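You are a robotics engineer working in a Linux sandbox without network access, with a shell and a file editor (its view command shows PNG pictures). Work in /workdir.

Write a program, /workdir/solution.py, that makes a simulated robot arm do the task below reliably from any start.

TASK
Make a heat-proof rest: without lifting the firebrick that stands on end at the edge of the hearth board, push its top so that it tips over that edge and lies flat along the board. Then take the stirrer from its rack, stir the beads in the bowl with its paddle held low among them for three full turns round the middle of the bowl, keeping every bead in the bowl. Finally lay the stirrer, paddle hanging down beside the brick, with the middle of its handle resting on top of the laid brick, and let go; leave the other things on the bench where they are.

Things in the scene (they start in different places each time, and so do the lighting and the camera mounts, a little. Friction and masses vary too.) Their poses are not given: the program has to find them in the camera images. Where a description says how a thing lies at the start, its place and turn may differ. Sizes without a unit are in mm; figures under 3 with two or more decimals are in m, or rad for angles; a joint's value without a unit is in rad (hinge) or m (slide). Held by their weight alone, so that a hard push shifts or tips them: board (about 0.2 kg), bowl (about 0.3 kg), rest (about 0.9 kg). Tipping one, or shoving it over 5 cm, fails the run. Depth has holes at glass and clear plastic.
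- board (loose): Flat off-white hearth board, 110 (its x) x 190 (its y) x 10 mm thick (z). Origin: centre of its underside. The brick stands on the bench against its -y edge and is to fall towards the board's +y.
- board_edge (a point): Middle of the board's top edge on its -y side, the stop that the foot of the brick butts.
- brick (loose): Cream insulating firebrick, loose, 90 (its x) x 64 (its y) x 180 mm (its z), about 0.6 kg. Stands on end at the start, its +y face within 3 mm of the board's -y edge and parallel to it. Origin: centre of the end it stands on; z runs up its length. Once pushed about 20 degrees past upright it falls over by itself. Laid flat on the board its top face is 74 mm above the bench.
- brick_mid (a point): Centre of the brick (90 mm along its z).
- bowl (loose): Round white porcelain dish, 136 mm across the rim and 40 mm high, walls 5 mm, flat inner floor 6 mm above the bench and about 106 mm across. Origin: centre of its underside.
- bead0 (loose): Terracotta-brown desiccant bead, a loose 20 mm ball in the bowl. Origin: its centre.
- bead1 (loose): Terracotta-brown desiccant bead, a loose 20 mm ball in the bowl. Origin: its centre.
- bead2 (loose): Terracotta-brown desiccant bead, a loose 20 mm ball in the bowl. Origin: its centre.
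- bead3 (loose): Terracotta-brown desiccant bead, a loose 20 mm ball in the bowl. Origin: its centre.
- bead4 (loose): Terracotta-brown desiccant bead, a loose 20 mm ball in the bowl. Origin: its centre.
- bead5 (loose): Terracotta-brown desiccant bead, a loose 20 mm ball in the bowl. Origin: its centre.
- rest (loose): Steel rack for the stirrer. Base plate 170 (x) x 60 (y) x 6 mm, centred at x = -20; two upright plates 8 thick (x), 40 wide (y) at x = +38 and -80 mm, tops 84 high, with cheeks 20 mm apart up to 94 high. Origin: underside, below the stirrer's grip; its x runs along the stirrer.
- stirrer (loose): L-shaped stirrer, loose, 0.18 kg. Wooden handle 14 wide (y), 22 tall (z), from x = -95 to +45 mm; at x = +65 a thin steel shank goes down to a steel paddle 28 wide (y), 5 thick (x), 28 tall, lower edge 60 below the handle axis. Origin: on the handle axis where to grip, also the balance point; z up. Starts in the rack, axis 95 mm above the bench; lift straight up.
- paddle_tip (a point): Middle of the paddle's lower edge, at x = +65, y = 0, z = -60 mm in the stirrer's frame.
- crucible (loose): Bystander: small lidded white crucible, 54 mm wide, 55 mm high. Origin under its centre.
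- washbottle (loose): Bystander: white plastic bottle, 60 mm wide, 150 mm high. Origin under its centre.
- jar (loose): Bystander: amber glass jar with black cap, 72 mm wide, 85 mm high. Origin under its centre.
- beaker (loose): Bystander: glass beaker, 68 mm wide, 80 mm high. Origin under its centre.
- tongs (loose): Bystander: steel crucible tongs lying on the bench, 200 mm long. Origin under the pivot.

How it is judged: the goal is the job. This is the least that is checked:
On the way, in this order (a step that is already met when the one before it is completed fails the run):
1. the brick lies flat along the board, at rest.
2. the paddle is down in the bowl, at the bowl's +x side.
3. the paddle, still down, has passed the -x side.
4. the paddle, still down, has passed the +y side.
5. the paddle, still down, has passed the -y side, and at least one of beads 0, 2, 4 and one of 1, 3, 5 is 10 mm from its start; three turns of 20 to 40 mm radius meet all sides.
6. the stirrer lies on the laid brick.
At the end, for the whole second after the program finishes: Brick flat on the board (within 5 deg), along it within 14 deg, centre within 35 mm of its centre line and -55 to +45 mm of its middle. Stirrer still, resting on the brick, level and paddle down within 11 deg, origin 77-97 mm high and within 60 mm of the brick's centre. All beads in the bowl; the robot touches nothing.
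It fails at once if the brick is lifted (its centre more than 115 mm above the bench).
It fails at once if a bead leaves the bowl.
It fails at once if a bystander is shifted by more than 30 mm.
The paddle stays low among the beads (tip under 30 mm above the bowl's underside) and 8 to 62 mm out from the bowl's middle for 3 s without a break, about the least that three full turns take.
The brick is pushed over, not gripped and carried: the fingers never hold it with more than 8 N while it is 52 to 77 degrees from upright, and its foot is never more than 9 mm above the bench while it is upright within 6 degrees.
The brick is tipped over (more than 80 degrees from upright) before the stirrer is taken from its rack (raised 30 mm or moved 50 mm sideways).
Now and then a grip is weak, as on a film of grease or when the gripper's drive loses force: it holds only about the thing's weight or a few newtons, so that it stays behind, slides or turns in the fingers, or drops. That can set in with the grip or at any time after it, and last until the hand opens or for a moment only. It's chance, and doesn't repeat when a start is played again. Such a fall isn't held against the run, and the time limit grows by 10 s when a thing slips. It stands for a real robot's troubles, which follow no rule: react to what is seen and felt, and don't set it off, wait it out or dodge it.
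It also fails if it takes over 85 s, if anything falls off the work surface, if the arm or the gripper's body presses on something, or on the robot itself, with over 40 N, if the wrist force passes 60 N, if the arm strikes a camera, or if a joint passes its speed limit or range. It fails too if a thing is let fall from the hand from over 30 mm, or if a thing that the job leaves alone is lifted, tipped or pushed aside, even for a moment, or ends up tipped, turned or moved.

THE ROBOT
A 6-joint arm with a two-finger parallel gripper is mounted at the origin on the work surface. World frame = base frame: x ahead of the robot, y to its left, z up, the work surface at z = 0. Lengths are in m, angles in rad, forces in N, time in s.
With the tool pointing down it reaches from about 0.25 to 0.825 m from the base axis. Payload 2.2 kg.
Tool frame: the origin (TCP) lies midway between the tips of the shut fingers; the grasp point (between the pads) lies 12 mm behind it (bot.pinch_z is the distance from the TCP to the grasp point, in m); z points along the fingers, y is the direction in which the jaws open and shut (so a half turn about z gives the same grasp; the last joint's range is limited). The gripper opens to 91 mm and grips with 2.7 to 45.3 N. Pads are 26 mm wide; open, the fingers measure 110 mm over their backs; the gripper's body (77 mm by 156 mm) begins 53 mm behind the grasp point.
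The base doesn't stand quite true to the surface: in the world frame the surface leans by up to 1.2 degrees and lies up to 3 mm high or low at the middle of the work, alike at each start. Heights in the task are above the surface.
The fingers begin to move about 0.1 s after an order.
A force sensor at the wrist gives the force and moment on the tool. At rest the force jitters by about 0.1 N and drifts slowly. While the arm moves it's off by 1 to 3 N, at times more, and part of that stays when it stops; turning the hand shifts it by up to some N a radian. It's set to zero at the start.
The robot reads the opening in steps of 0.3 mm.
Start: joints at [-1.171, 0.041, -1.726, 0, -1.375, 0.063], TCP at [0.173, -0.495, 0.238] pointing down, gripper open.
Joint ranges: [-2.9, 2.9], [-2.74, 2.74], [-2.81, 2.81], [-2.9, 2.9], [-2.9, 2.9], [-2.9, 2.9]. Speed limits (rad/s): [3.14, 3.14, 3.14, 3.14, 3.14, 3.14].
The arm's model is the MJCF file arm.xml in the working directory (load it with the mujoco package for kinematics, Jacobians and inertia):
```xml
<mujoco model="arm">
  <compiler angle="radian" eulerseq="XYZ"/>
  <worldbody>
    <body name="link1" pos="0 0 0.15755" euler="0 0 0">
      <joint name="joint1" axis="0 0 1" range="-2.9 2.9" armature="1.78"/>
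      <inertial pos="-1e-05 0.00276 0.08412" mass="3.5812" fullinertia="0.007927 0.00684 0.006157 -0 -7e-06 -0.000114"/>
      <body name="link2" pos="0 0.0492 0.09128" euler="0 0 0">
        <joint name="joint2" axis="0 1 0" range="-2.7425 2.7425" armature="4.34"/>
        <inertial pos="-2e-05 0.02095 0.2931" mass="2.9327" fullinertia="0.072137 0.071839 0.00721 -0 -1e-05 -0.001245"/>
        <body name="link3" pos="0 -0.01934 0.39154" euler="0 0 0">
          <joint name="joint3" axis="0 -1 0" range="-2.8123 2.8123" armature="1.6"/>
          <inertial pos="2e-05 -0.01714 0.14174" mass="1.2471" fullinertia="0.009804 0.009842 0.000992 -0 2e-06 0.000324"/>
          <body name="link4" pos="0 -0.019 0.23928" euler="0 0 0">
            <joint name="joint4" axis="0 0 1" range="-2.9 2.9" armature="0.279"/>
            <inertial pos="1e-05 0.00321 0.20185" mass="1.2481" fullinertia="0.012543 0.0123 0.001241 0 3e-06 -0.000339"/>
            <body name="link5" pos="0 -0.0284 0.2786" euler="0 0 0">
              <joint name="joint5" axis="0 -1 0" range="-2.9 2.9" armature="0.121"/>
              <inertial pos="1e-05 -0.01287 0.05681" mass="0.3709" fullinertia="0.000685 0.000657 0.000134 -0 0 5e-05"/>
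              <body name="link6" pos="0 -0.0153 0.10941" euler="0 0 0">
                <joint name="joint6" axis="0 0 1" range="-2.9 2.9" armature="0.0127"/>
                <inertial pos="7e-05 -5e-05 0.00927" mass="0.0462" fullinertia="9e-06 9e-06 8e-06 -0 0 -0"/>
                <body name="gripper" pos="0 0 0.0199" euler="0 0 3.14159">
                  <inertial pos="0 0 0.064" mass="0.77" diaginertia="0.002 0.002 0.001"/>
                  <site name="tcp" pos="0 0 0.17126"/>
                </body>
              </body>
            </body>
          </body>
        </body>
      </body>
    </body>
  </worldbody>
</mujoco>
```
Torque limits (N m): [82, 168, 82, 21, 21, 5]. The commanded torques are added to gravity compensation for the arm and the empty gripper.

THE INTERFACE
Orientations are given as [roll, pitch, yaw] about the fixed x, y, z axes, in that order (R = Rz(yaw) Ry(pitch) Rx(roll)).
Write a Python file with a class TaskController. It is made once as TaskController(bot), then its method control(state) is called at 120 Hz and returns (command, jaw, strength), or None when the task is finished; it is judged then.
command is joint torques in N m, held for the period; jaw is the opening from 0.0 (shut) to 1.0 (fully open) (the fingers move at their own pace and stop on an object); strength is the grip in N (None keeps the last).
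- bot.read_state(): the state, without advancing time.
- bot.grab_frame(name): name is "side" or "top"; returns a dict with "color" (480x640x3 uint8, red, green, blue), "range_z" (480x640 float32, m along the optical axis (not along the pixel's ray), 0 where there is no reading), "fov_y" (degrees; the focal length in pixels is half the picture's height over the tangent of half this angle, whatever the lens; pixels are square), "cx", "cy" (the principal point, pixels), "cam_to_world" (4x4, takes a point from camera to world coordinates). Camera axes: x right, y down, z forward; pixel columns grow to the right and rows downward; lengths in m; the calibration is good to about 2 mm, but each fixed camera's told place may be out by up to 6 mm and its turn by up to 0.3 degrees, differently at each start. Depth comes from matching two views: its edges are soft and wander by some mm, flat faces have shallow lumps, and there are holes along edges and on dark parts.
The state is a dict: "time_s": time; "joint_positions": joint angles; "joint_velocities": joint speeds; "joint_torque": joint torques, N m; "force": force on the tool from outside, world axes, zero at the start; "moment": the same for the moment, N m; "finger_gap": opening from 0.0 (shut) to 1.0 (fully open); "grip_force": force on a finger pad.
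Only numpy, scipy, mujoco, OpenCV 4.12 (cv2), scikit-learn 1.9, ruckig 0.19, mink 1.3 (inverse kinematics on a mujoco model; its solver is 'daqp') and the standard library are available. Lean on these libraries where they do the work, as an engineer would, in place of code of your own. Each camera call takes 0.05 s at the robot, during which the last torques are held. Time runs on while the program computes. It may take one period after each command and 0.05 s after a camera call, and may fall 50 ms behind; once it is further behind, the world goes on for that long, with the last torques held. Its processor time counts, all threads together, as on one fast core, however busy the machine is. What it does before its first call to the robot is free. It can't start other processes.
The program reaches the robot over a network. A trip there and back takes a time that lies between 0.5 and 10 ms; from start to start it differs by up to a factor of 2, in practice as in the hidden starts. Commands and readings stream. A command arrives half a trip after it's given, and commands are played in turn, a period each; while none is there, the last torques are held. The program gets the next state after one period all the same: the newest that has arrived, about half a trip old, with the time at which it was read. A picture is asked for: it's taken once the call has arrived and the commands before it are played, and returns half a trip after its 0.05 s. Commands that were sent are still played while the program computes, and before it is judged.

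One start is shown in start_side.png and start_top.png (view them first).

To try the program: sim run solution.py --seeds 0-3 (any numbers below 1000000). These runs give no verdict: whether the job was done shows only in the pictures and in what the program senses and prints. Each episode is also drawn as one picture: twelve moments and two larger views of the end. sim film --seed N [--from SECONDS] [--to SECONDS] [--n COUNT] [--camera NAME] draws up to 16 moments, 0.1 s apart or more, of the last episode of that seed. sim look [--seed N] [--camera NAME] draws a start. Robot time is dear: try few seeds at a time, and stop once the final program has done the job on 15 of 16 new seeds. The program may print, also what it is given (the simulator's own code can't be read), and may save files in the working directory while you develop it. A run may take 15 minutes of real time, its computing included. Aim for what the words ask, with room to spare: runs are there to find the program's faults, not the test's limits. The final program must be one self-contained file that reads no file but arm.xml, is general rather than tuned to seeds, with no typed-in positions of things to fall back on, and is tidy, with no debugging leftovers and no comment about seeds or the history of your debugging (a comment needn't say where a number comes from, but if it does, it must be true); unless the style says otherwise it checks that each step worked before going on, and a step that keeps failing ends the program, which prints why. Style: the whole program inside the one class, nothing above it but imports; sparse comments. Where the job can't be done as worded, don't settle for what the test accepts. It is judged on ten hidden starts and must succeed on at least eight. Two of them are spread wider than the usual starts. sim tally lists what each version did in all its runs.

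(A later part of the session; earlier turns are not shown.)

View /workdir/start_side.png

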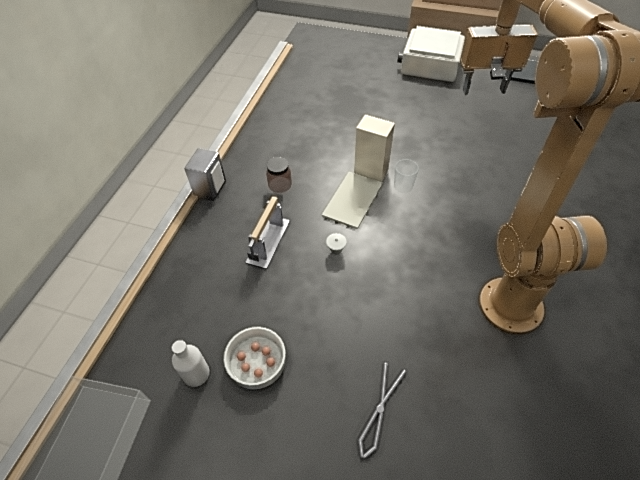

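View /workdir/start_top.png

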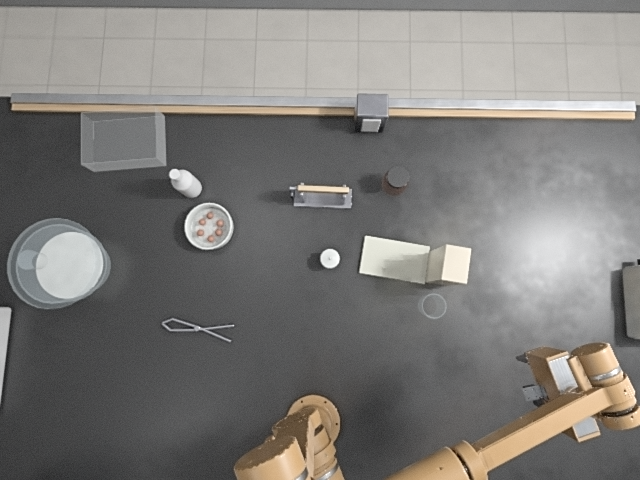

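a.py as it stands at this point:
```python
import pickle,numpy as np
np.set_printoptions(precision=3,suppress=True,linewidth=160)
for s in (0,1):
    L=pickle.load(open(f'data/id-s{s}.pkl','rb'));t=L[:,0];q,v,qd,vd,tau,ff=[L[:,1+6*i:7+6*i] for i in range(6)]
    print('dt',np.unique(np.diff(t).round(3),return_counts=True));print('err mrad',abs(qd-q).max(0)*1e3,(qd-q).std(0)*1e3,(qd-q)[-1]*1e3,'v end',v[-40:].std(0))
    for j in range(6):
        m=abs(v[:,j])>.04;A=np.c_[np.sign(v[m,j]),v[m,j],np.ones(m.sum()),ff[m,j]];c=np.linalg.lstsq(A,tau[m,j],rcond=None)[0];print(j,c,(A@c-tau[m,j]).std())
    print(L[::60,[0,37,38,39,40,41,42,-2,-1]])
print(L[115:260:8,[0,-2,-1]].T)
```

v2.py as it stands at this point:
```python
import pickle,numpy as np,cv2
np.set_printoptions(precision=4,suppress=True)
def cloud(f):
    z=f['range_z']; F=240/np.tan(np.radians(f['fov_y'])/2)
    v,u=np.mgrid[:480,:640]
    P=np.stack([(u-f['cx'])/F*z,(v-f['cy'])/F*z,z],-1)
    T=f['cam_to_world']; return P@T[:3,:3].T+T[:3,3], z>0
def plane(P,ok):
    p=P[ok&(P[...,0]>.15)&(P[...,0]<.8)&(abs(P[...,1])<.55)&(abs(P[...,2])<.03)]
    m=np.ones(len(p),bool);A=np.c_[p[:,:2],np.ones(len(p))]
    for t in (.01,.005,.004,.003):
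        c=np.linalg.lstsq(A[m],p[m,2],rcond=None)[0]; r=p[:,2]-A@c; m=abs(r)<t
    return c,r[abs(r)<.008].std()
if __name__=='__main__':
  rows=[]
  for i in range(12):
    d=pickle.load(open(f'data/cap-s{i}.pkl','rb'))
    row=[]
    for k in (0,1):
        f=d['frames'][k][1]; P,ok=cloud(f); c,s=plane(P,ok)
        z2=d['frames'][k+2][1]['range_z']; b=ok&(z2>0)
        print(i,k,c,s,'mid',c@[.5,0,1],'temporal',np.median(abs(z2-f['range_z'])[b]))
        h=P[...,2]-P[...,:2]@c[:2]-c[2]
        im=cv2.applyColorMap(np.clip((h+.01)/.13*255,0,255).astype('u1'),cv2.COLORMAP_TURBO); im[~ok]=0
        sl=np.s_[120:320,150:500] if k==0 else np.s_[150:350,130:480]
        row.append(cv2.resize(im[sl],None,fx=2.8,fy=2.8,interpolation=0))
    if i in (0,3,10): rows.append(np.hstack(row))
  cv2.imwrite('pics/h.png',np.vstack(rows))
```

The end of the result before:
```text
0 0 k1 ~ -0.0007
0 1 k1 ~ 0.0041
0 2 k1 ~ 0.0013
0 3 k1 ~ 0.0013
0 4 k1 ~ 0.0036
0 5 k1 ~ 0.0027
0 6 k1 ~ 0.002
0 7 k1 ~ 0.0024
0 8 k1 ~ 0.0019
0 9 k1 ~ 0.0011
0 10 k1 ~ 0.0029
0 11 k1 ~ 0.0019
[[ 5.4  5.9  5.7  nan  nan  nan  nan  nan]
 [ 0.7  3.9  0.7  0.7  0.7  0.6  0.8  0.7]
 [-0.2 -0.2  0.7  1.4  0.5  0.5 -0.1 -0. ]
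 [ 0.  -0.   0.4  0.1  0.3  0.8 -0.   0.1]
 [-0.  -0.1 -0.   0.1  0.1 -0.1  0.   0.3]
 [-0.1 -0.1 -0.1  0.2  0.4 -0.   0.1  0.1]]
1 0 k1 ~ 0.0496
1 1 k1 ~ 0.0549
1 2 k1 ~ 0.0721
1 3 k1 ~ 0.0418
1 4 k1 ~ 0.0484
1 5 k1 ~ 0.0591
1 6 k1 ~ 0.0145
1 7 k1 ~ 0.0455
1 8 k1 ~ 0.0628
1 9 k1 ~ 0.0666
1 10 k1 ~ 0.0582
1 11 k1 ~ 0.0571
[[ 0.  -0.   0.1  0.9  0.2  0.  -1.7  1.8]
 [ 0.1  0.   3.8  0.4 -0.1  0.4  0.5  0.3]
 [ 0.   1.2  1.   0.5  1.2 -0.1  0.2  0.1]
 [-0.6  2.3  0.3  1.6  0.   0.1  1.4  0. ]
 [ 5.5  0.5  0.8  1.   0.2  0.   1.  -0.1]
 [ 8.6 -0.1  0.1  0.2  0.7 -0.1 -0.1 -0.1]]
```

```bash
cd /workdir; cat > a.py <<'E'
import pickle,numpy as np,mujoco,cv2
np.set_printoptions(precision=3,suppress=True,linewidth=160)
m=mujoco.MjModel.from_xml_path('arm.xml');d=mujoco.MjData(m)
L=pickle.load(open(f'data/id-s0.pkl','rb'));t=L[:,0];q,v,qd,vd,tau,ff=[L[:,1+6*i:7+6*i] for i in range(6)]
from scipy.signal import savgol_filter as sg
a=sg(v,9,2,deriv=1,delta=1/120,axis=0);G=[];D=[]
for i in range(len(t)):
    d.qpos[:]=q[i];d.qvel[:]=0;mujoco.mj_forward(m,d);G.append(d.qfrc_bias.copy());d.qvel[:]=v[i];d.qacc[:]=a[i];mujoco.mj_inverse(m,d);D.append(d.qfrc_inverse-G[-1])
G=np.array(G);D=np.array(D);R=np.roll(tau,2,0)-D
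im=np.full((800,1800,3),255,'u1')
for j in range(6):
    k=abs(v[:,j])>.04;s=np.sign(v[k,j]);A=np.c_[s,s*abs(G+D)[k,j],v[k,j],np.ones(k.sum())];c=np.linalg.lstsq(A,R[k,j],rcond=None)[0];print(j,c,(A@c-R[k,j]).std(),G[:,j].min(),G[:,j].max())
    P=np.c_[j%3*600+300+v[:,j]/abs(v[:,j]).max()*290,j//3*400+200-R[:,j]/abs(R[:,j]).max()*190].astype('i4');cv2.polylines(im,[P],False,(200,0,0))
cv2.imwrite('pics/h.png',im)
print(np.c_[L[::40,43:49],tau[::40]])
E
python a.py
```

View /workdir/pics/h.png

```text
0 [ 3.397  0.073  3.076 -0.001] 0.06797000400486339 0.0 0.0
1 [7.997 0.028 8.585 0.001] 0.202680954541304 -14.749790020106403 -10.749820272650469
2 [ 6.816  0.008  3.714 -0.002] 0.13558119877403813 12.90296683142537 14.017923503937237
3 [ 1.298  0.043  1.157 -0.001] 0.015240460908277947 -0.46247832405786676 0.060821532800321765
4 [ 1.46   0.063  0.728 -0.001] 0.015373122464106307 -0.005098500686644414 0.8566617931453115
5 [0.311 0.135 0.241 0.   ] 0.002727388522628838 -7.901999095893952e-06 1.8868635753399587e-05
[[  0.123  -0.109  -0.177   0.005  -0.031   0.002   0.973  -2.969   2.556   0.262   0.107   0.038]
 [  4.666 -11.867   9.103   1.8     1.6     0.454   4.583 -11.669   9.05    1.8     1.643   0.562]
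 [  4.505 -10.133   6.765   1.75    1.564   0.48    4.4    -9.598   6.647   1.736   1.606   0.595]
 [  4.144  -7.145   4.424   1.424   1.584   0.412   4.005  -6.858   4.175   1.382   1.608   0.482]
 [  3.755  -5.601  -9.071   1.056   1.578   0.301   3.504  -5.007  -9.25    0.988   1.597   0.273]
 [  3.166  10.498  -7.089  -1.765   1.539  -0.462   2.982  10.392  -6.999  -1.811   1.561  -0.592]
 [  2.905   9.276  -4.695  -1.728   1.514  -0.479   2.454   9.544  -4.573  -1.741   1.499  -0.6  ]
 [ -4.151   7.428   8.996  -1.462  -1.107  -0.414  -4.332   7.378   9.119  -1.427  -1.413  -0.482]
 [ -4.141   6.247   6.982  -1.053  -1.728  -0.297  -4.421   5.987   7.059  -1.045  -1.716  -0.274]
 [ -3.864 -10.628   4.811   1.812  -1.723   0.47   -4.123 -10.449   4.538   1.817  -1.736   0.592]
 [ -3.564  -9.65   -8.887   1.732  -1.64    0.491  -3.563  -9.536  -8.831   1.746  -1.621   0.601]
 [ -3.108  -8.463  -6.936   1.473  -1.494   0.426  -3.021  -7.422  -7.001   1.415  -1.485   0.481]
 [ -2.734  -6.508  -5.006   1.103  -1.379   0.294  -2.778  -6.13   -4.756   1.029  -1.344   0.274]
 [  4.509  10.226   8.831  -1.718   1.974  -0.471   4.321  10.993   8.607  -1.777   2.042  -0.59 ]
 [  4.492   9.734   6.881  -1.645   1.595  -0.481   4.628  10.328   6.565  -1.675   1.631  -0.601]
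 [  4.373   8.401   4.844  -1.377   1.557  -0.417   4.153   8.134   4.707  -1.376   1.601  -0.482]
 [  3.853   5.675  -8.619  -1.055   1.533  -0.299   3.679   5.61   -8.535  -1.052   1.584  -0.273]
 [  3.279 -11.445  -6.805   1.751   1.54    0.475   2.965 -11.465  -6.652   1.764   1.562   0.594]
 [  2.795 -10.73   -4.839   1.667   1.477   0.49    2.536 -10.39   -4.434   1.665   1.505   0.601]
 [ -4.432  -8.503   8.772   1.403  -1.042   0.426  -4.445  -7.863   8.668   1.386  -1.344   0.481]
 [ -4.369  -5.437   6.511   1.051  -1.725   0.292  -4.665  -5.059   6.302   0.975  -1.734   0.272]
 [ -3.988  11.461   4.38   -1.746  -1.745  -0.467  -4.344  11.726   4.267  -1.786  -1.752  -0.594]
 [ -3.419   9.687  -8.828  -1.644  -1.664  -0.481  -3.548   9.937  -8.803  -1.679  -1.653  -0.601]
 [ -2.844   7.199  -6.729  -1.413  -1.532  -0.412  -3.059   7.492  -6.542  -1.379  -1.495  -0.482]
 [ -2.54    5.303  -4.486  -1.054  -1.385  -0.295  -3.447   8.335  -6.58   -1.292  -1.441  -0.311]
 [ -3.214   7.862  -6.492  -1.084  -1.375  -0.169  -3.345   8.046  -6.487  -1.064  -1.35   -0.164]
 [ -3.029   7.424  -5.93   -0.823  -1.276  -0.018  -2.998   7.663  -5.94   -0.82   -1.24   -0.008]
 [ -2.741   6.901  -5.453  -0.563  -1.181   0.14   -2.903   6.991  -5.368  -0.565  -1.126   0.147]]
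```

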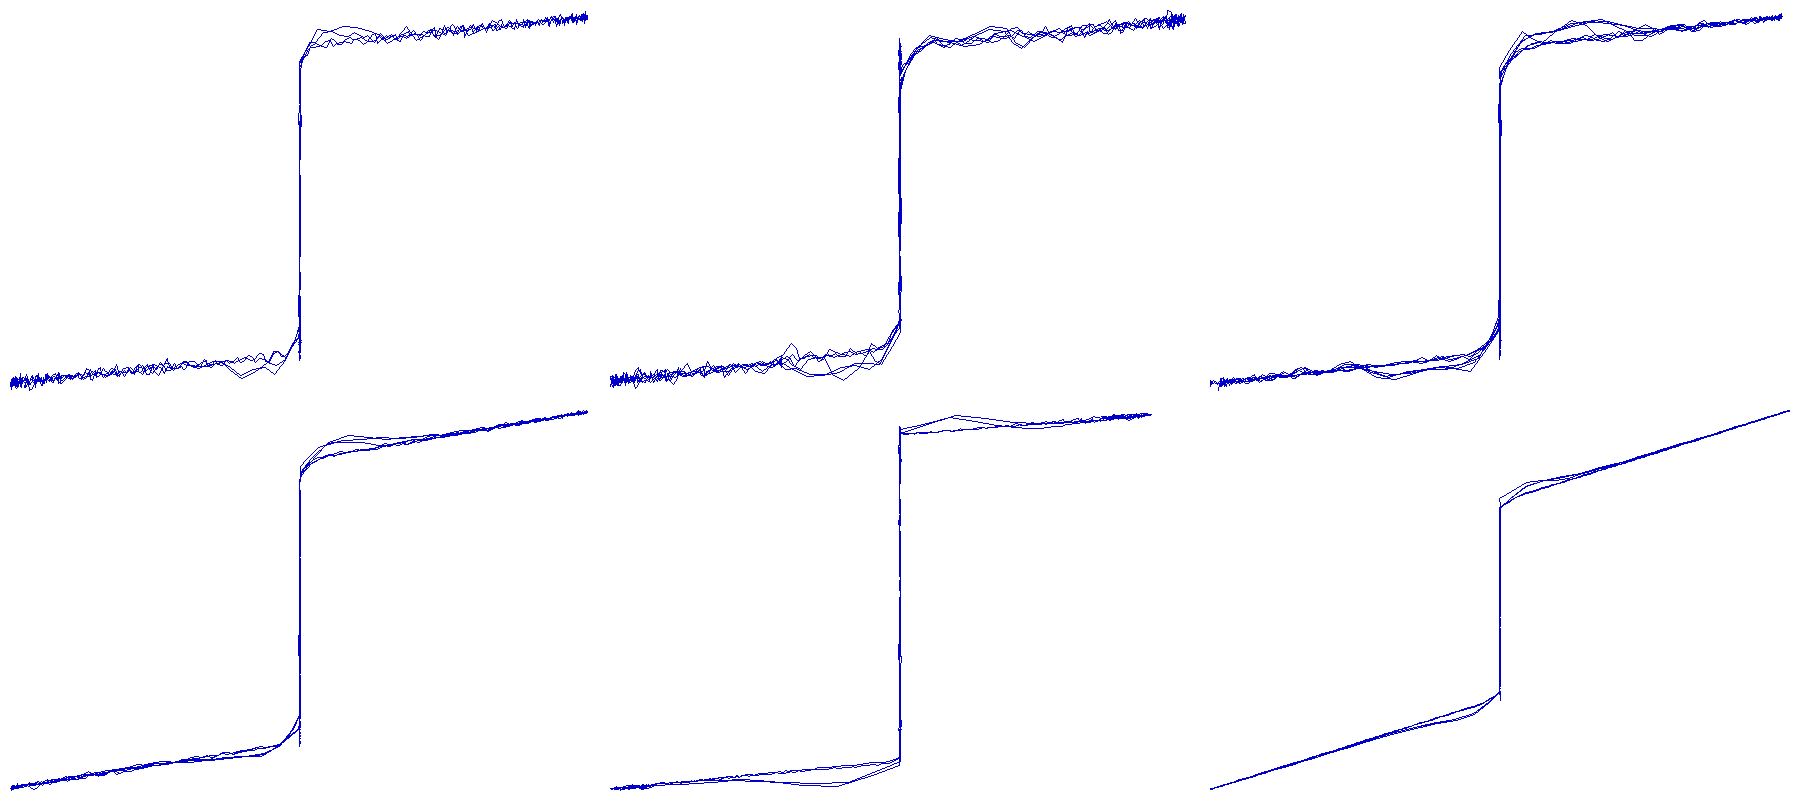

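```bash
cd /workdir; ls; cat > v6.py <<'E'
from v2 import *
import time,mink,mujoco
np.set_printoptions(precision=2,suppress=True,linewidth=200)
for i in range(12):
  d=pickle.load(open(f'data/cap-s{i}.pkl','rb'))
  for k in (0,1):
    f=d['frames'][k][1];P,ok=cloud(f);c,s=plane(P,ok);h=P[...,2]-P[...,:2]@c[:2]-c[2]
    col=np.mean([x[1]['color'] for x in d['frames'][k::2]],0)
    r=np.hypot(P[...,0],P[...,1]);w=ok&(r>.3)&(r<.82)&(P[...,0]>.3)
    g=col[w&(abs(h)<.003)].mean(0);col=col/(g/g.mean());a=1-col[...,1]/(col[...,0]+.01);b=1-col[...,2]/(col[...,1]+.01)
    o=[]
    for m in (w&(abs(h-.102)<.008)&(a+b>.2)&(col[...,0]>90)&(a>.09),w&(h>.155)&(h<.19),w&(abs(h-.02)<.008)&(a>.2)):
        o.append(f'{m.sum():4d} {np.percentile(a[m],[5,50,95])} {np.percentile(b[m],[5,50,95])} {np.median(col[m][:,0]):.0f}')
    print(i,k,g/g.mean(),' | '.join(o), 'rail',np.percentile(P[...,0][ok&(P[...,0]>.8)&(abs(h)<.04)&(b>.15)],1).round(3))
m=mujoco.MjModel.from_xml_path('arm.xml');c=mink.Configuration(m);c.update(np.array([-1.171,0.041,-1.726,0,-1.375,0.063]))
t=mink.FrameTask('tcp','site',1,.3);T=c.get_transform_frame_to_world('tcp','site').as_matrix();lim=[mink.ConfigurationLimit(m,min_distance_from_limits=.08)]
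t0=time.process_time()
for i in range(200):
    T[0,3]+=.001;t.set_target(mink.SE3.from_matrix(T));c.integrate_inplace(mink.solve_ik(c,[t],1,'daqp',damping=1e-6,limits=lim),1)
print((time.process_time()-t0)/200,t.compute_error(c)*1e3)
E
python v6.py
```

```text
a.py
arm.xml
cap.log
capture.py
data
id.log
ident.py
pics
ren.py
start_side.png
start_top.png
v.py
v2.py
v3.py
v4.py
v5.py
0 0 [1.   1.   1.01]  214 [0.12 0.14 0.15] [0.1  0.13 0.14] 211 |  917 [0.03 0.04 0.04] [0.06 0.08 0.08] 241 |   15 [0.2  0.2  0.21] [0.09 0.1  0.1 ] 173 rail 0.895
0 1 [1.02 1.   0.98]  211 [0.11 0.14 0.16] [0.1  0.13 0.15] 218 | 1045 [0.01 0.04 0.04] [0.06 0.08 0.09] 247 |   56 [0.2  0.21 0.24] [0.1  0.12 0.14] 162 rail 0.887
1 0 [0.99 1.   1.  ]  192 [0.1  0.11 0.12] [0.11 0.13 0.15] 237 |  922 [0.03 0.04 0.04] [0.06 0.08 0.08] 212 |   63 [0.2  0.21 0.22] [0.09 0.09 0.1 ] 173 rail 0.889
1 1 [1.01 1.   0.98]  262 [0.1  0.13 0.14] [0.13 0.17 0.18] 224 |  589 [0.03 0.04 0.05] [0.05 0.08 0.11] 198 |  301 [0.21 0.25 0.27] [0.1  0.11 0.13] 173 rail 0.887
2 0 [0.99 1.   1.01]  202 [0.1  0.11 0.14] [0.12 0.14 0.15] 230 |  788 [0.03 0.04 0.04] [0.06 0.08 0.08] 237 |   89 [0.2  0.21 0.25] [0.08 0.09 0.1 ] 130 rail 0.901
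2 1 [1.03 1.   0.96]   69 [0.09 0.1  0.11] [0.11 0.13 0.14] 247 |  947 [-0.03 -0.    0.08] [0.04 0.07 0.11] 247 |  107 [0.2  0.23 0.3 ] [0.08 0.1  0.16] 141 rail 0.855
3 0 [0.99 1.   1.01]  196 [0.09 0.1  0.14] [0.11 0.12 0.15] 245 |  954 [0.03 0.04 0.04] [0.06 0.08 0.08] 226 |   43 [0.2  0.21 0.23] [0.1  0.11 0.12] 149 rail 0.895
3 1 [1.01 1.01 0.98]   85 [0.1  0.14 0.17] [0.11 0.16 0.2 ] 145 |  546 [0.02 0.04 0.05] [0.06 0.08 0.09] 244 |  208 [0.2  0.23 0.26] [0.1  0.12 0.14] 193 rail 0.893
4 0 [1. 1. 1.]  202 [0.11 0.13 0.14] [0.1  0.13 0.15] 198 |  892 [0.03 0.04 0.05] [0.06 0.08 0.09] 229 |   52 [0.2  0.21 0.22] [0.07 0.08 0.08] 169 rail 0.888
4 1 [1.03 1.   0.97]  160 [0.11 0.12 0.14] [0.1  0.12 0.15] 191 | 1371 [0.02 0.03 0.05] [0.06 0.07 0.1 ] 221 |   60 [0.2  0.22 0.26] [0.07 0.09 0.11] 130 rail 0.894
5 0 [0.99 1.   1.01]  165 [0.09 0.1  0.11] [0.12 0.13 0.13] 222 |  956 [0.03 0.04 0.04] [0.06 0.08 0.08] 224 |   65 [0.2  0.21 0.22] [0.09 0.1  0.11] 187 rail 0.891
5 1 [1.02 1.   0.98]  166 [0.09 0.1  0.12] [0.11 0.13 0.14] 247 |  664 [0.02 0.04 0.04] [0.07 0.08 0.09] 245 |  168 [0.2  0.22 0.24] [0.1  0.11 0.12] 225 rail 0.894
6 0 [1.   1.   1.01]  146 [0.1  0.1  0.11] [0.1  0.11 0.12] 231 |  851 [0.03 0.04 0.04] [0.06 0.07 0.08] 226 |   68 [0.2  0.21 0.22] [0.07 0.08 0.09] 173 rail 0.888
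6 1 [1.03 1.   0.97]  256 [0.1  0.12 0.14] [0.11 0.13 0.14] 209 | 1017 [0.03 0.04 0.06] [0.06 0.08 0.12] 201 |  151 [0.2  0.25 0.3 ] [0.08 0.1  0.15] 133 rail 0.89
7 0 [0.99 0.99 1.01]  203 [0.1  0.12 0.13] [0.12 0.13 0.15] 228 | 1013 [0.03 0.04 0.04] [0.07 0.08 0.08] 230 |   78 [0.2  0.21 0.24] [0.1  0.11 0.13] 172 rail 0.892
7 1 [1.01 1.01 0.98]  222 [0.11 0.13 0.15] [0.11 0.14 0.19] 235 |  630 [0.04 0.04 0.05] [0.06 0.08 0.09] 228 |  226 [0.21 0.25 0.3 ] [0.09 0.13 0.17] 183 rail 0.896
8 0 [0.99 1.   1.  ]  148 [0.1  0.11 0.12] [0.1  0.11 0.12] 237 |  877 [0.03 0.04 0.04] [0.07 0.08 0.08] 217 |   49 [0.2  0.21 0.22] [0.09 0.09 0.1 ] 155 rail 0.892
8 1 [1.03 1.   0.97]  219 [0.1  0.12 0.13] [0.1  0.12 0.13] 221 | 1256 [0.03 0.03 0.04] [0.06 0.07 0.09] 204 |   78 [0.2  0.23 0.29] [0.08 0.11 0.16] 113 rail 0.886
9 0 [1. 1. 1.]  175 [0.11 0.12 0.13] [0.11 0.12 0.13] 223 |  895 [0.03 0.04 0.04] [0.06 0.07 0.08] 225 |   47 [0.2  0.21 0.22] [0.08 0.08 0.09] 156 rail 0.899
9 1 [1.03 1.   0.96]  223 [0.1  0.13 0.17] [0.11 0.13 0.17] 239 |  543 [0.01 0.03 0.04] [0.06 0.07 0.08] 239 |  136 [0.2  0.21 0.22] [0.07 0.08 0.09] 212 rail 0.897
10 0 [1.   1.   1.01]  140 [0.09 0.1  0.11] [0.11 0.12 0.13] 237 |  868 [0.03 0.04 0.04] [0.06 0.08 0.08] 238 |   55 [0.2  0.21 0.22] [0.08 0.08 0.09] 170 rail 0.89
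10 1 [1.03 1.01 0.97]  198 [0.09 0.12 0.15] [0.11 0.14 0.18] 219 |  978 [0.02 0.03 0.04] [0.05 0.06 0.08] 245 |   18 [0.2  0.2  0.22] [0.07 0.07 0.08] 156 rail 0.891
11 0 [1. 1. 1.]  204 [0.1  0.12 0.12] [0.11 0.12 0.13] 234 |  863 [0.03 0.04 0.04] [0.06 0.08 0.08] 229 |   22 [0.2  0.21 0.22] [0.07 0.08 0.08] 174 rail 0.887
11 1 [1.03 1.   0.97]  220 [0.1  0.12 0.15] [0.11 0.13 0.16] 223 | 1132 [0.02 0.03 0.06] [0.06 0.07 0.09] 221 |   49 [0.2  0.21 0.25] [0.07 0.09 0.12] 141 rail 0.897
5.6879364999999906e-05 [ 0.  0. -0. -0. -0.  0.]
```

```bash
cd /workdir; cat > solution.py <<'E'
import itertools
from collections import deque
from types import SimpleNamespace

import cv2
import mink
import mujoco
import numpy as np
import ruckig
from scipy import ndimage
from scipy.optimize import least_squares
from scipy.spatial import cKDTree
from scipy.spatial.transform import Rotation


class TaskController:
    """Tips the brick onto the board, stirs the beads and lays the stirrer on the brick.

    Poses are 4x4 matrices in the bench frame: origin under the base, z normal to the bench.
    Actions are generators that yield one torque command per period.
    """

    class Failure(Exception):
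        pass

    class Slip(Exception):
        pass

    DT = 1 / 120
    TORQUE_LIMIT = np.array([82, 168, 82, 21, 21, 5])
    DRY_FRICTION = np.array([3.4, 8.3, 6.9, 1.3, 1.46, 0.31])
    VISCOUS_FRICTION = np.array([3.0, 7.5, 3.7, 1.1, 0.7, 0.24])
    FULL_GAP = 0.091
    GRIP = 45.0
    GRIP_DEPTH = 0.008
    STIR_RADIUS = 0.024
    STIR_HEIGHT = 0.0125

    # Shapes as boxes: centre, half size.
    BRICK = np.array([[0, 0, 0, 45, 32, 90]]) / 1000
    LAID_BRICK = np.array([[0, 0, 0, 45, 90, 32]]) / 1000
    STIRRER = np.array([[-25, 0, 0, 70, 7, 11], [56, 0, 0, 12, 4, 4],
                        [65, 0, -16, 3, 4, 16], [65, 0, -46, 2.5, 14, 14]]) / 1000
    RACK = np.array([[38, 0, -48, 4, 20, 47], [-80, 0, -48, 4, 20, 47],
                     [-20, 0, -92, 85, 30, 3]]) / 1000
    HAND = np.array([[0, 0, -120, 24, 78, 52], [-38, 0, -78, 16, 16, 14],
                     [0, 0, -240, 35, 35, 70]]) / 1000
    FINGERS = np.array([[0, 0, -34, 13, 28, 34]]) / 1000
    PADDLE_TIP = np.array([0.065, 0, -0.060])

    def __init__(self, bot):
        cv2.setNumThreads(1)
        self.bot = bot
        self.model = mujoco.MjModel.from_xml_path("arm.xml")
        self.data = mujoco.MjData(self.model)
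        self.config = mink.Configuration(self.model)
        self.ik_task = mink.FrameTask("tcp", "site", position_cost=1.0, orientation_cost=0.3)
        self.ik_limits = [mink.ConfigurationLimit(self.model, min_distance_from_limits=0.08),
                          mink.VelocityLimit(self.model, {f"joint{i + 1}": 0.3 for i in range(6)})]
        self.state = None
        self.q = None
        self.speed = np.zeros(6)
        self.integral = np.zeros(6)
        self.forces = deque(maxlen=36)
        self.gap = self.FULL_GAP
        self.bench_to_world = np.eye(4)
        self.cameras = {}
        self.held = None
        self.script = self.job()

    def control(self, state):
        self.state = state
        self.forces.append(state["force"])
        if self.q is None:
            self.q = np.array(state["joint_positions"])
        try:
            return next(self.script), self.gap / self.FULL_GAP, self.GRIP
        except StopIteration:
            print("Done.")
        except self.Failure as reason:
            print(f"Giving up: {reason}.")
        return None

    # ---- The job ----
#JOB
    # ---- Motion ----

    def servo(self, q):
        speed = (q - self.q) / self.DT
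        accel = np.clip((speed - self.speed) / self.DT, -15, 15)
        error = self.q - 0.5 * self.DT * self.speed - self.state["joint_positions"]
        speed_error = self.speed - self.state["joint_velocities"]
        self.q, self.speed = q, speed
        self.data.qpos[:] = self.state["joint_positions"]
        mujoco.mj_forward(self.model, self.data)
        spring, inertial = np.zeros(6), np.zeros(6)
        mujoco.mj_mulM(self.model, self.data, spring, 650 * error)
        mujoco.mj_mulM(self.model, self.data, inertial, accel + 40 * speed_error)
        self.integral = np.clip(self.integral + 5 * self.DT * spring,
                                -self.DRY_FRICTION, self.DRY_FRICTION)
        friction = (0.95 * self.DRY_FRICTION * np.tanh((speed + error) / 0.006)
                    + self.VISCOUS_FRICTION * speed)
        return np.clip(spring + inertial + self.integral + friction,
                       -self.TORQUE_LIMIT, self.TORQUE_LIMIT)

    def wait(self, seconds):
        self.speed = np.zeros(6)
        for _ in range(round(seconds / self.DT)):
            yield self.servo(self.q)

    def profile(self, rate, ramp):
        """Smooth progress from 0 to 1, one value per period, at most `rate` per second."""
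        request, path = ruckig.InputParameter(1), ruckig.Trajectory(1)
        request.current_position, request.target_position = [0.0], [1.0]
        request.max_velocity = [rate]
        request.max_acceleration = [rate / ramp]
        request.max_jerk = [3 * rate / ramp ** 2]
        ruckig.Ruckig(1).calculate(request, path)
        times = np.arange(self.DT, path.duration + self.DT, self.DT)
        return [path.at_time(t)[0][0] for t in times]

    def swing(self, goal):
        start = self.q
        top_speed = np.array([1.0, 0.9, 1.1, 1.5, 1.5, 1.9]) * (1.0 if self.held is None else 0.7)
        for s in self.profile(1 / max(np.max(abs(goal - start) / top_speed), 0.05), 0.35):
            yield self.servo(start + s * (goal - start))

    def move(self, goal, speed=0.25, ramp=0.25):
        start = self.fk(self.q)
        shift = goal[:3, 3] - start[:3, 3]
        turn = Rotation.from_matrix(start[:3, :3].T @ goal[:3, :3]).as_rotvec()
        duration = max(np.linalg.norm(shift) / speed, np.linalg.norm(turn) / 0.8, 0.05)
        for s in self.profile(1 / duration, ramp):
            target = self.pose(s * shift) @ start @ self.pose(turn=s * turn)
            yield self.servo(self.ik_near(target))

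    def touch(self, depth, force=2.5):
        """Lowers the tool by up to `depth`; returns whether it met something."""
        descent = self.move(self.raised(self.fk(self.q), -depth), 0.016, 0.1)
        for tick, torque in enumerate(descent):
            yield torque
            lift = np.array(self.forces)[:, 2]
            if lift[-2:].mean() - lift[:12].mean() > (force if tick > 36 else force + 4):
                self.q = np.array(self.state["joint_positions"])
                self.integral[:] = 0
                yield from self.wait(0.1)
                return True
        return False

    def set_gap(self, gap):
        self.gap = gap
        yield from self.wait(0.2)
        for _ in range(20):
            before = self.state["finger_gap"]
            yield from self.wait(0.07)
            if abs(self.state["finger_gap"] - before) < 0.005:
                return

    def travel(self, goal):
        """Brings the tool over or to `goal` at the lowest height that clears everything."""
        start = self.fk(self.q)
        body = self.body_points(self.held)
        for height in np.arange(max(start[2, 3], goal[2, 3]), 0.42, 0.02):
            first = self.raised(start, height - start[2, 3])
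            q_first = self.ik(first, self.q, 10)
            q_last = self.reach(self.raised(goal, height - goal[2, 3]))
            if q_last is None:
                break
            swept = [self.apply(self.fk(q), body) for q in np.linspace(q_first, q_last, 24)]
            if self.clearance(np.vstack(swept), 0.025) >= 0.025:
                if height - start[2, 3] > 0.001:
                    yield from self.move(first)
                yield from self.swing(q_last)
                return
        raise self.Failure("there is no clear path to the next pose")

    def park(self):
        """Takes the hand out of both cameras' view of the work."""
        here = self.fk(self.q)
        yield from self.move(self.raised(here, max(0.22 - here[2, 3], 0.01)), 0.35)
        yield from self.swing(self.reach(self.downward([0.24, -0.24, 0.28], -1.2)))
        yield from self.wait(0.1)

    # ---- Kinematics and geometry ----

    def fk(self, q):
        self.config.update(q)
        tcp = self.config.get_transform_frame_to_world("tcp", "site").as_matrix()
        return np.linalg.solve(self.bench_to_world, tcp)

    def tool(self):
        return self.fk(self.state["joint_positions"])

    def ik(self, target, seed, steps):
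        self.config.update(seed)
        self.ik_task.set_target(mink.SE3.from_matrix(self.bench_to_world @ target))
        for _ in range(steps):
            step = mink.solve_ik(self.config, [self.ik_task], 1.0, "daqp",
                                 damping=1e-6, limits=self.ik_limits)
            self.config.integrate_inplace(step, 1.0)
        return self.config.q

    def ik_near(self, target):
        step = self.ik(target, self.q, 2) - self.q
        return self.q + step / max(1.0, np.max(abs(step)) / (2.2 * self.DT))

    def reach(self, target):
        """Elbow-up joint angles for a tool pose, or None if it is out of reach."""
        bearing = np.arctan2(target[1, 3], target[0, 3])
        roll = np.clip(self.wrap(bearing - self.yaw(target)), -2.7, 2.7)
        q = self.ik(target, np.array([bearing, 0.2, -1.7, 0, -1.25, roll]), 14)
        return q if abs(self.fk(q) - target).max() < 1e-3 and q[2] < -0.25 else None

    @staticmethod
    def pose(position=(0, 0, 0), turn=(0, 0, 0)):
        matrix = np.eye(4)
        matrix[:3, :3] = cv2.Rodrigues(np.array(turn, float))[0]
        matrix[:3, 3] = position
        return matrix

    def level(self, position, yaw):
        return self.pose(position, (0, 0, yaw))

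    def downward(self, position, yaw):
        return self.level(position, yaw) @ self.pose(turn=(np.pi, 0, 0))

    def raised(self, pose, height):
        return self.pose((0, 0, height)) @ pose

    @staticmethod
    def apply(pose, points):
        return points @ pose[:3, :3].T + pose[:3, 3]

    @staticmethod
    def local(pose, points):
        return (points - pose[:3, 3]) @ pose[:3, :3]

    @staticmethod
    def yaw(pose):
        return np.arctan2(pose[1, 0], pose[0, 0])

    @staticmethod
    def tilt(pose):
        return np.arccos(np.clip(pose[2, 2], -1, 1))

    @staticmethod
    def wrap(angle):
        return (angle + np.pi) % (2 * np.pi) - np.pi

    def distance(self, boxes, pose, points):
        """Signed distance of each point from a shape."""
        excess = abs(self.local(pose, points)[:, None] - boxes[:, :3]) - boxes[:, 3:]
        outside = np.linalg.norm(np.maximum(excess, 0), axis=2)
        return (outside + np.minimum(excess.max(2), 0)).min(1)

    @staticmethod
    def sample(boxes, spacing):
        grids = []
        for box in boxes:
            axes = [np.linspace(c - h, c + h, int(2 * h / spacing) + 2)
                    for c, h in zip(box[:3], box[3:])]
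            grid = np.stack(np.meshgrid(*axes), -1).reshape(-1, 3)
            grids.append(grid[(abs(grid - box[:3]) > box[3:] - 1e-6).any(1)])
        return np.vstack(grids)

    def body_points(self, held):
        points = [self.sample(self.HAND, 0.025), self.sample(self.FINGERS, 0.02)]
        if held is not None:
            points.append(self.apply(held, self.sample(self.STIRRER, 0.015)))
        return np.vstack(points)

    def clearance(self, points, enough, obstacles=None):
        tree = self.obstacles if obstacles is None else obstacles
        return min(enough, tree.query(points, distance_upper_bound=enough)[0].min())

    # ---- Vision ----

    def look(self, count=2):
        """Averaged pictures from both cameras, as point clouds in the bench frame."""
        views = []
        for name in ("top", "side"):
            frames = []
            for _ in range(count):
                frames.append(self.bot.grab_frame(name))
                yield from self.wait(self.DT)
            views.append(self.make_view(name, frames))
            yield from self.wait(2 * self.DT)
        return views

    def make_view(self, name, frames):
        first = frames[0]
        ranges = np.array([f["range_z"] for f in frames])
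        depth = ranges.sum(0) / np.maximum((ranges > 0).sum(0, dtype=np.float32), 1)
        view = SimpleNamespace(
            depth=depth, centre=np.array([first["cx"], first["cy"]]),
            color=np.mean([f["color"] for f in frames], 0, dtype=np.float32),
            focal=depth.shape[0] / 2 / np.tan(np.radians(first["fov_y"]) / 2),
            pose=self.cameras.get(name, first["cam_to_world"]), name=name)
        rows, cols = np.indices(depth.shape, sparse=True)
        scale = depth / view.focal
        view.points = self.apply(view.pose, np.dstack(
            [(cols - first["cx"]) * scale, (rows - first["cy"]) * scale, depth]))
        x, y, z = view.points.transpose(2, 0, 1)
        radius = np.hypot(x, y)
        # Pixels well behind a neighbour are smeared between an edge and its background.
        nearest = cv2.erode(np.where(depth > 0, depth, np.float32(9)), np.ones((3, 3)))
        view.valid = ((depth > 0) & (depth - nearest < 0.02) & (x > 0.1) & (z > -0.02)
                      & (radius > 0.2) & (radius < 0.95))
        return view

    def project(self, view, points):
        """Pixel (row, column) and depth of points."""
        seen = self.local(view.pose, points)
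        pixel = seen[..., :2] / seen[..., 2:] * view.focal + view.centre
        return (pixel[..., 1], pixel[..., 0]), seen[..., 2]

    def depth_behind(self, view, points):
        """How far behind each point the camera sees a surface; NaN where it has no reading."""
        pixel, depth = self.project(view, points)
        seen = ndimage.map_coordinates(view.depth, pixel, order=0, cval=1e-3)
        return np.where(seen > 0, seen - depth, np.nan)

    def calibrate(self, views):
        """Refers each camera to the bench plane and to the round foot of the arm."""
        planes = []
        for view in views:
            points = view.points[view.valid & (abs(view.points[..., 2]) < 0.03)][::5]
            design = np.c_[points[:, :2], np.ones(len(points))]
            inlier = np.ones(len(points), bool)
            for band in (0.01, 0.005, 0.004, 0.003, 0.003):
                plane = np.linalg.lstsq(design[inlier], points[inlier, 2], rcond=None)[0]
                inlier = abs(design @ plane - points[:, 2]) < band
            planes.append(plane)
            view.pose = np.linalg.solve(self.plane_pose(plane), view.pose)
            self.cameras[view.name] = self.pose([*-self.find_foot(view), 0]) @ view.pose
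        self.bench_to_world = self.plane_pose(np.mean(planes, 0))

    def plane_pose(self, plane):
        return self.pose((0, 0, plane[2]), (plane[1], -plane[0], 0))

    def find_foot(self, view):
        angles = np.radians(np.arange(0, 360, 3))
        spokes = np.c_[np.cos(angles), np.sin(angles), np.zeros(len(angles))]
        points = spokes[:, None] * np.arange(0.06, 0.1, 0.0005)[:, None]
        points[..., 2] = np.where(spokes @ view.pose[:3, 3] > 0.08, 0.002, 0.011)[:, None]
        warmth = ndimage.map_coordinates(view.color[..., 0] - view.color[..., 2],
                                         self.project(view, points)[0], order=1)
        fall = -ndimage.gaussian_filter1d(warmth, 2, axis=1, order=1)
        visible = (abs(self.depth_behind(view, points)) < 0.03)[:, 10:].mean(1) > 0.9
        edge = points[np.arange(len(angles)), fall.argmax(1), :2][visible & (fall.max(1) > 1.5)]
        if len(edge) < 35:
            return np.zeros(2)
        centre = least_squares(lambda c: np.linalg.norm(edge - c[:2], axis=1) - c[2],
                               [0, 0, 0.075], loss="soft_l1", f_scale=0.001).x[:2]
        return centre if np.linalg.norm(centre) < 0.018 else np.zeros(2)

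    @staticmethod
    def cloud(views, low, high):
        return np.vstack([v.points[v.valid & (v.points[..., 2] > low) & (v.points[..., 2] < high)]
                          for v in views])

    def patches(self, view, low, high):
        """Connected regions in a band of heights, each with its bounding rectangle."""
        height = view.points[..., 2]
        mask = view.valid & (height > low) & (height < high)
        labels = ndimage.label(mask, np.ones((3, 3)))[0]
        for label, window in enumerate(ndimage.find_objects(labels), 1):
            points = view.points[window][labels[window] == label]
            if len(points) >= 40:
                centre, size, angle = cv2.minAreaRect(np.float32(points[:, :2] * 1000))
                yield SimpleNamespace(points=points, centre=np.array(centre) / 1000,
                                      length=max(size) / 1000, width=min(size) / 1000,
                                      yaw=np.radians(angle + 90 * (size[1] > size[0])))

    def fit(self, boxes, guess, points, free):
        """Fits a shape to points along the `free` axes (x, y, z, then the turns) of `guess`.

        Returns the pose and a soft count of the points that lie on it.
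        """
        def placed(values):
            step = np.zeros(6)
            step[list(free)] = values
            return guess @ self.pose(step[:3], step[3:] / 0.05)

        result = least_squares(lambda v: np.r_[self.distance(boxes, placed(v), points), 0.1 * v],
                               np.zeros(len(free)), loss="cauchy", f_scale=0.003,
                               x_scale=0.01, ftol=1e-3, max_nfev=20)
        return placed(result.x), np.exp(-(result.fun[:len(points)] / 0.004) ** 2).sum()

    def find_standing_brick(self, views):
        """Pose of the brick's centre, with y towards the board."""
        for patch in self.patches(views[0], 0.17, 0.19):
            if abs(patch.length - 0.09) < 0.02 and abs(patch.width - 0.064) < 0.02:
                flat = self.cloud(views, 0.006, 0.015)
                flat = flat[np.linalg.norm(flat[:, :2] - patch.centre, axis=1) < 0.25]
                poses = [self.level([*patch.centre, 0.09], a) for a in np.radians(np.arange(360))]
                on_board = [(abs(self.local(p, flat)[:, :2] - [0, 0.128]) < [0.055, 0.095])
                            .all(1).sum() for p in poses]
                if max(on_board) < 500:
                    raise self.Failure("the board is not seen beside the brick")
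                guess = poses[np.argmax(on_board)]
                points = self.cloud(views, 0.03, 0.2)
                points = points[self.distance(self.BRICK, guess, points) < 0.01]
                return self.fit(self.BRICK, guess, points[::2], (0, 1, 5))[0]
        return None

    def find_laid_brick(self, views):
        for patch in self.patches(views[0], 0.06, 0.088):
            if patch.length > 0.16 and patch.width > 0.075 and len(patch.points) > 1200:
                top = patch.points
                centre = np.median(top, 0)
                top = top[np.linalg.norm(top - centre, axis=1) < 0.11]
                along = np.linalg.eigh(np.cov(top[:, :2].T))[1][:, 1]
                along *= np.sign(along @ self.board[:2, 1])
                guess = self.level([*top.mean(0)[:2], 0.042], np.arctan2(-along[0], along[1]))
                points = self.cloud(views, 0.02, 0.1)
                points = points[self.distance(self.LAID_BRICK, guess, points) < 0.012]
                return self.fit(self.LAID_BRICK, guess, points[::3], range(6))[0]
        return None

    def find_bowl(self, views):
        def wall_error(centre, points):
            return np.linalg.norm(points[:, :2] - centre, axis=1) - 0.0645

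        rims = []
        for patch in self.patches(views[0], 0.028, 0.046):
            if patch.length > 0.11 and patch.width > 0.06:
                result = least_squares(wall_error, patch.centre, args=(patch.points,),
                                       loss="cauchy", f_scale=0.003)
                rim = patch.points[abs(result.fun) < 0.005, :2] - result.x
                sectors = np.unique(np.degrees(np.arctan2(*rim.T)) // 10)
                rims.append((len(sectors), result.x))
        sectors, centre = max(rims, key=lambda rim: rim[0], default=(0, None))
        return centre if sectors >= 24 else None

    def find_racked_stirrer(self, views):
        shape = np.vstack([self.STIRRER, self.RACK])
        cloud = self.cloud(views, 0.02, 0.12)
        fits = []
        for patch in self.patches(views[0], 0.092, 0.116):
            if 0.125 < patch.length < 0.19 and patch.width < 0.05:
                along = np.linalg.eigh(np.cov(patch.points[:, :2].T))[1][:, 1]
                middle = self.level([*patch.centre, 0.095], np.arctan2(along[1], along[0]))
                points = cloud[(abs(self.local(middle, cloud)[:, :2]) < [0.1, 0.03]).all(1)]
                for flip in (0, np.pi):
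                    guess = middle @ self.level((0, 0, 0), flip) @ self.pose((0.014, 0, 0))
                    fits.append(self.fit(shape, guess, points, (0, 1, 5)))
        pose, support = max(fits, key=lambda fit: fit[1], default=(None, 0))
        return pose if support > 150 else None

    def map_obstacles(self, views, stirrer):
        """Fills the space under everything seen, bar the stirrer, with points."""
        points = self.cloud(views, 0.015, 0.2)
        if stirrer is not None:
            points = points[self.distance(self.STIRRER, stirrer, points) > 0.01]
        points = np.vstack([points, self.find_glass(views)])
        points = points[np.argsort(-points[:, 2])]
        cells = np.round(points[:, :2] / 0.005) @ [1000, 1]
        tops = points[np.unique(cells, return_index=True)[1]]
        filled = np.vstack([tops[tops[:, 2] > drop] - [0, 0, drop]
                            for drop in np.arange(0, 0.2, 0.012)])
        self.obstacles = cKDTree(filled)

    def find_glass(self, views):
        """Points behind holes in the top depth picture that the side camera can't see through."""
        top, side = views
        holes = cv2.morphologyEx(np.uint8(top.depth == 0), cv2.MORPH_OPEN, np.ones((2, 2)))
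        pixels = np.argwhere(holes)[:, ::-1]
        rays = np.c_[(pixels - top.centre) / top.focal, np.ones(len(pixels))] @ top.pose[:3, :3].T
        eye = top.pose[:3, 3]
        points = np.vstack([eye + rays * (h - eye[2]) / rays[:, 2:] for h in (0.04, 0.06, 0.08)])
        points = points[(np.hypot(*points[:, :2].T) > 0.25) & (points[:, 0] > 0.1)]
        wide = cv2.morphologyEx(np.uint8(side.depth == 0), cv2.MORPH_OPEN, np.ones((7, 7)))
        wide = cv2.dilate(wide, np.ones((5, 5)))
        return points[ndimage.map_coordinates(wide, self.project(side, points)[0], order=0) > 0]
E
cat > job1.txt <<'E'

    def job(self):
        self.gap = 0.0
        self.calibrate((yield from self.look()))
        views = yield from self.tip_brick()
        stirrer = self.find_racked_stirrer(views)
        self.bowl = self.find_bowl(views)
        self.map_obstacles(views, None)
        yield from self.gauge_height()
        self.gap = 0.04
        grasp = stirrer @ self.downward((0, 0, -self.GRIP_DEPTH), 0)
        yield from self.travel(self.raised(grasp, 0.05))
        yield from self.move(grasp, 0.12)
        yield from self.set_gap(0.0)
        self.held = np.linalg.solve(grasp, stirrer)
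        self.map_obstacles(views, stirrer)
        yield from self.move(self.raised(grasp, 0.08), 0.12)
        yield from self.wait(0.1)
        yield from self.look()
        yield from self.stir()
        yield from self.lay()
        yield from self.park()
        yield from self.look()

    def tip_brick(self):
        views = yield from self.look()
        for _ in range(3):
            brick = self.find_standing_brick(views)
            if brick is not None:
                self.board = brick @ self.pose((0, 0.1285, -0.09))
                self.map_obstacles(views, None)
                yield from self.push_over(brick)
            yield from self.park()
            views = yield from self.look(3)
            self.brick = self.find_laid_brick(views)
            if self.brick is not None:
                return views
        raise self.Failure("the brick could not be found and tipped over")

    def push_over(self, brick):
        """Pushes high on the back face with shut fingers, along the arc that the face takes."""
        edge = brick @ self.pose((0, 0.032, -0.09))
        bearing = np.arctan2(brick[1, 3], brick[0, 3])
        flip = np.pi * (abs(self.wrap(self.yaw(brick) - bearing)) > np.pi / 2)

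        def fingers(lean, standoff=0.008):
            contact = self.apply(self.pose(turn=(-lean, 0, 0)), np.array([0, -0.064, 0.16]))
            return edge @ self.downward(contact - [0, standoff, 0], flip)

        yield from self.travel(self.raised(fingers(0, 0.03), 0.05))
        yield from self.move(fingers(0, 0.03))
        yield from self.move(fingers(0, 0.008), 0.05, 0.15)
        for s in self.profile(0.6, 0.3):
            yield self.servo(self.ik_near(fingers(s * np.radians(32))))

    def gauge_height(self):
        """Corrects the cameras' idea of the bench height by touching the laid brick."""
        top = self.raised(self.brick, 0.032)[:3, 3]
        above = self.downward([*top[:2], 0.074 + 0.016], np.arctan2(top[1], top[0]))
        yield from self.travel(self.raised(above, 0.03))
        yield from self.move(above)
        if not (yield from self.touch(0.032)):
            raise self.Failure("the top of the brick is not where it was seen")
        self.bench_to_world = self.bench_to_world @ self.pose((0, 0, self.tool()[2, 3] - 0.074))
        yield from self.move(self.raised(self.fk(self.q), 0.04))

    def roomiest(self, options, held, obstacles, enough):
        """The reachable tool pose with the most room, from (stirrer pose, penalty) pairs."""
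        body, grip = self.body_points(held), np.linalg.inv(held)
        scored = [(self.clearance(self.apply(pose @ grip, body), enough, obstacles) - penalty,
                   pose @ grip) for pose, penalty in options]
        for _, tool in sorted(scored, key=lambda option: -option[0]):
            joints = [self.reach(self.raised(tool, height)) for height in (0, 0.16)]
            if all(q is not None and abs(q[5]) < 2.65 for q in joints):
                return tool
        raise self.Failure("no suitable pose is within reach")

    def stir(self):
        points = self.obstacles.data
        others = cKDTree(points[np.linalg.norm(points[:, :2] - self.bowl, axis=1) > 0.078])
        heading = self.yaw(self.tool() @ self.held)
        options = [(self.level([*self.bowl, self.STIR_HEIGHT], heading + turn)
                    @ self.pose(-self.PADDLE_TIP), 0.006 * abs(turn))
                   for turn in np.radians(np.arange(-180, 180, 10))]
        middle = self.roomiest(options, self.held, others, self.STIR_RADIUS + 0.035)
        yield from self.travel(self.raised(middle, 0.06))
        yield from self.move(self.raised(middle, 0.045))
        yield from self.wait(0.1)
        yield from self.look()
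        yield from self.move(middle, 0.05)
        # Half a turn spirals out, a little over three are at full radius, a quarter spirals in.
        turns = 3.9
        for s in self.profile(0.5 / turns, 0.4):
            done = s * turns
            spread = np.clip(min(done / 0.5, (turns - done) / 0.25), 0, 1)
            radius = self.STIR_RADIUS * np.sin(spread * np.pi / 2)
            angle = -2 * np.pi * done
            offset = self.pose((radius * np.cos(angle), radius * np.sin(angle), 0))
            yield self.servo(self.ik_near(offset @ middle))
        yield from self.wait(0.1)
        yield from self.look()
        yield from self.move(self.raised(middle, 0.06), 0.12)

    def lay(self):
        points = self.obstacles.data
        others = cKDTree(points[self.distance(self.LAID_BRICK, self.brick, points) > 0.018])
        top = self.level([*self.brick[:2, 3], 0.085], self.yaw(self.brick))
        options = [(top @ self.level((0, along, 0), side + skew) @ self.pose((0.01, 0, 0)),
                    0.3 * abs(along) + 0.02 * abs(skew))
                   for side, along, skew in itertools.product(
                       (0, np.pi), np.linspace(-0.024, 0.024, 5), (-0.3, -0.15, 0, 0.15, 0.3))]
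        goal = self.roomiest(options, self.held, others, 0.04)
        yield from self.travel(self.raised(goal, 0.06))
        yield from self.move(self.raised(goal, 0.01), 0.15)
        yield from self.wait(0.1)
        yield from self.look()
        print((yield from self.touch(0.02)), self.tool()[2, 3])
        self.held = None
        yield from self.set_gap(0.04)
E
cat > devtail.py <<'E'

import pickle, time
Base = TaskController
class TaskController(Base):
    def __init__(s, bot):
        super().__init__(bot); s.log=[]; s.snaps=[]; s.where=None
        np.set_printoptions(precision=4,suppress=True,linewidth=200)
    def make_view(s,name,frames):
        s.snaps.append(dict(name=name,frames=frames,t=s.state['time_s'],tool=s.tool(),q=s.state['joint_positions'],held=s.held,where=s.where,cams=dict(s.cameras)))
        return super().make_view(name,frames)
    def hook(s,st,out): return out
    def control(s,st):
        try: out=super().control(st)
        except Exception:
            import traceback; print(traceback.format_exc()); out=None
        if out is not None:
            g=s.script;n=[]
            while g is not None and hasattr(g,'gi_code'): n.append(g.gi_code.co_name); g=g.gi_yieldfrom
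            s.where='/'.join(n[1:])
            out=s.hook(st,out)
            s.log.append((s.where,st,s.q.copy(),s.tool(),s.fk(s.q),s.held))
        else:
            tag=int(abs(st['joint_positions'][3])*1e10)%1000000
            print('TAG',tag,'t',st['time_s'])
            pickle.dump(dict(log=s.log,snaps=s.snaps,attrs={k:v for k,v in vars(s).items() if isinstance(v,(np.ndarray,dict,float,bool))}),open(f'data/run_{tag}.pkl','wb'))
        return out
E
python - <<'E'
s=open('solution.py').read().replace('#JOB',open('job1.txt').read());open('solution.py','w').write(s)
E
cat > off.py <<'E'
import pickle,numpy as np,time,cv2
from solution import TaskController as TC
np.set_printoptions(precision=4,suppress=True,linewidth=200)
if __name__=='__main__':
  for i in range(12):
    d=pickle.load(open(f'data/cap-s{i}.pkl','rb'));c=TC(None)
    V=lambda:[c.make_view(n,[f for m,f in d['frames'] if m==n]) for n in('top','side')]
    t=[time.process_time()];c.calibrate(V());t.append(time.process_time());v=V();t.append(time.process_time())
    b=c.find_standing_brick(v);t.append(time.process_time())
    fs=[];f0=c.fit
    c.fit=lambda *a:(fs.append(f0(*a)),fs[-1])[1]
    s=c.find_racked_stirrer(v);t.append(time.process_time());w=c.find_bowl(v);c.map_obstacles(v,s);t.append(time.process_time())
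    print(i,b[:2,3],round(np.degrees(c.yaw(b)),1),s[:2,3],round(np.degrees(c.yaw(s)),1),[int(f[1]) for f in fs],w,len(c.obstacles.data),np.diff(t).round(2))
E
python off.py
```

```text
0 [0.515  0.0079] -14.5 [0.6703 0.009 ] 106.2 [910, 726] [ 0.4738 -0.2916] 26057 [0.09 0.02 0.09 0.03 0.03]
1 [ 0.4501 -0.4188] 12.2 [0.6968 0.0693] 80.9 [1020, 856] None 26555 [0.07 0.02 0.06 0.04 0.02]
2 [ 0.5303 -0.0141] -11.8 [ 0.7152 -0.0075] 127.5 [740, 631] [ 0.4923 -0.1768] 26730 [0.06 0.02 0.09 0.04 0.02]
3 [ 0.5489 -0.4328] 2.5 [0.7156 0.0539] 106.0 [984, 807] [0.5332 0.2724] 25893 [0.04 0.02 0.06 0.04 0.02]
4 [0.5572 0.2168] -12.0 [0.6506 0.0635] 126.0 [712, 667] None 25563 [0.06 0.02 0.09 0.05 0.03]
5 [ 0.5035 -0.3232] -6.5 [0.7168 0.0429] 106.7 [921, 800] [0.5809 0.1612] 25875 [0.04 0.02 0.07 0.03 0.03]
6 [0.5012 0.0124] -4.1 [0.6446 0.1297] 100.0 [1044, 926] None 24411 [0.06 0.02 0.1  0.04 0.02]
7 [ 0.4381 -0.4212] -8.1 [0.6226 0.0463] 101.9 [945, 764] None 26962 [0.05 0.02 0.07 0.03 0.02]
8 [0.3962 0.1724] 9.1 [0.6206 0.1314] 94.8 [979, 804] None 25806 [0.06 0.02 0.1  0.04 0.03]
9 [ 0.4119 -0.4135] 8.8 [0.707  0.0749] 87.4 [962, 783] None 26840 [0.06 0.02 0.07 0.03 0.03]
10 [0.5814 0.0372] -11.8 [ 0.6546 -0.0814] 53.8 [694, 635] None 26449 [0.06 0.02 0.08 0.03 0.03]
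11 [0.493  0.0944] -13.1 [ 0.6192 -0.0852] 79.3 [942, 764] None 27148 [0.05 0.02 0.08 0.04 0.03]
```

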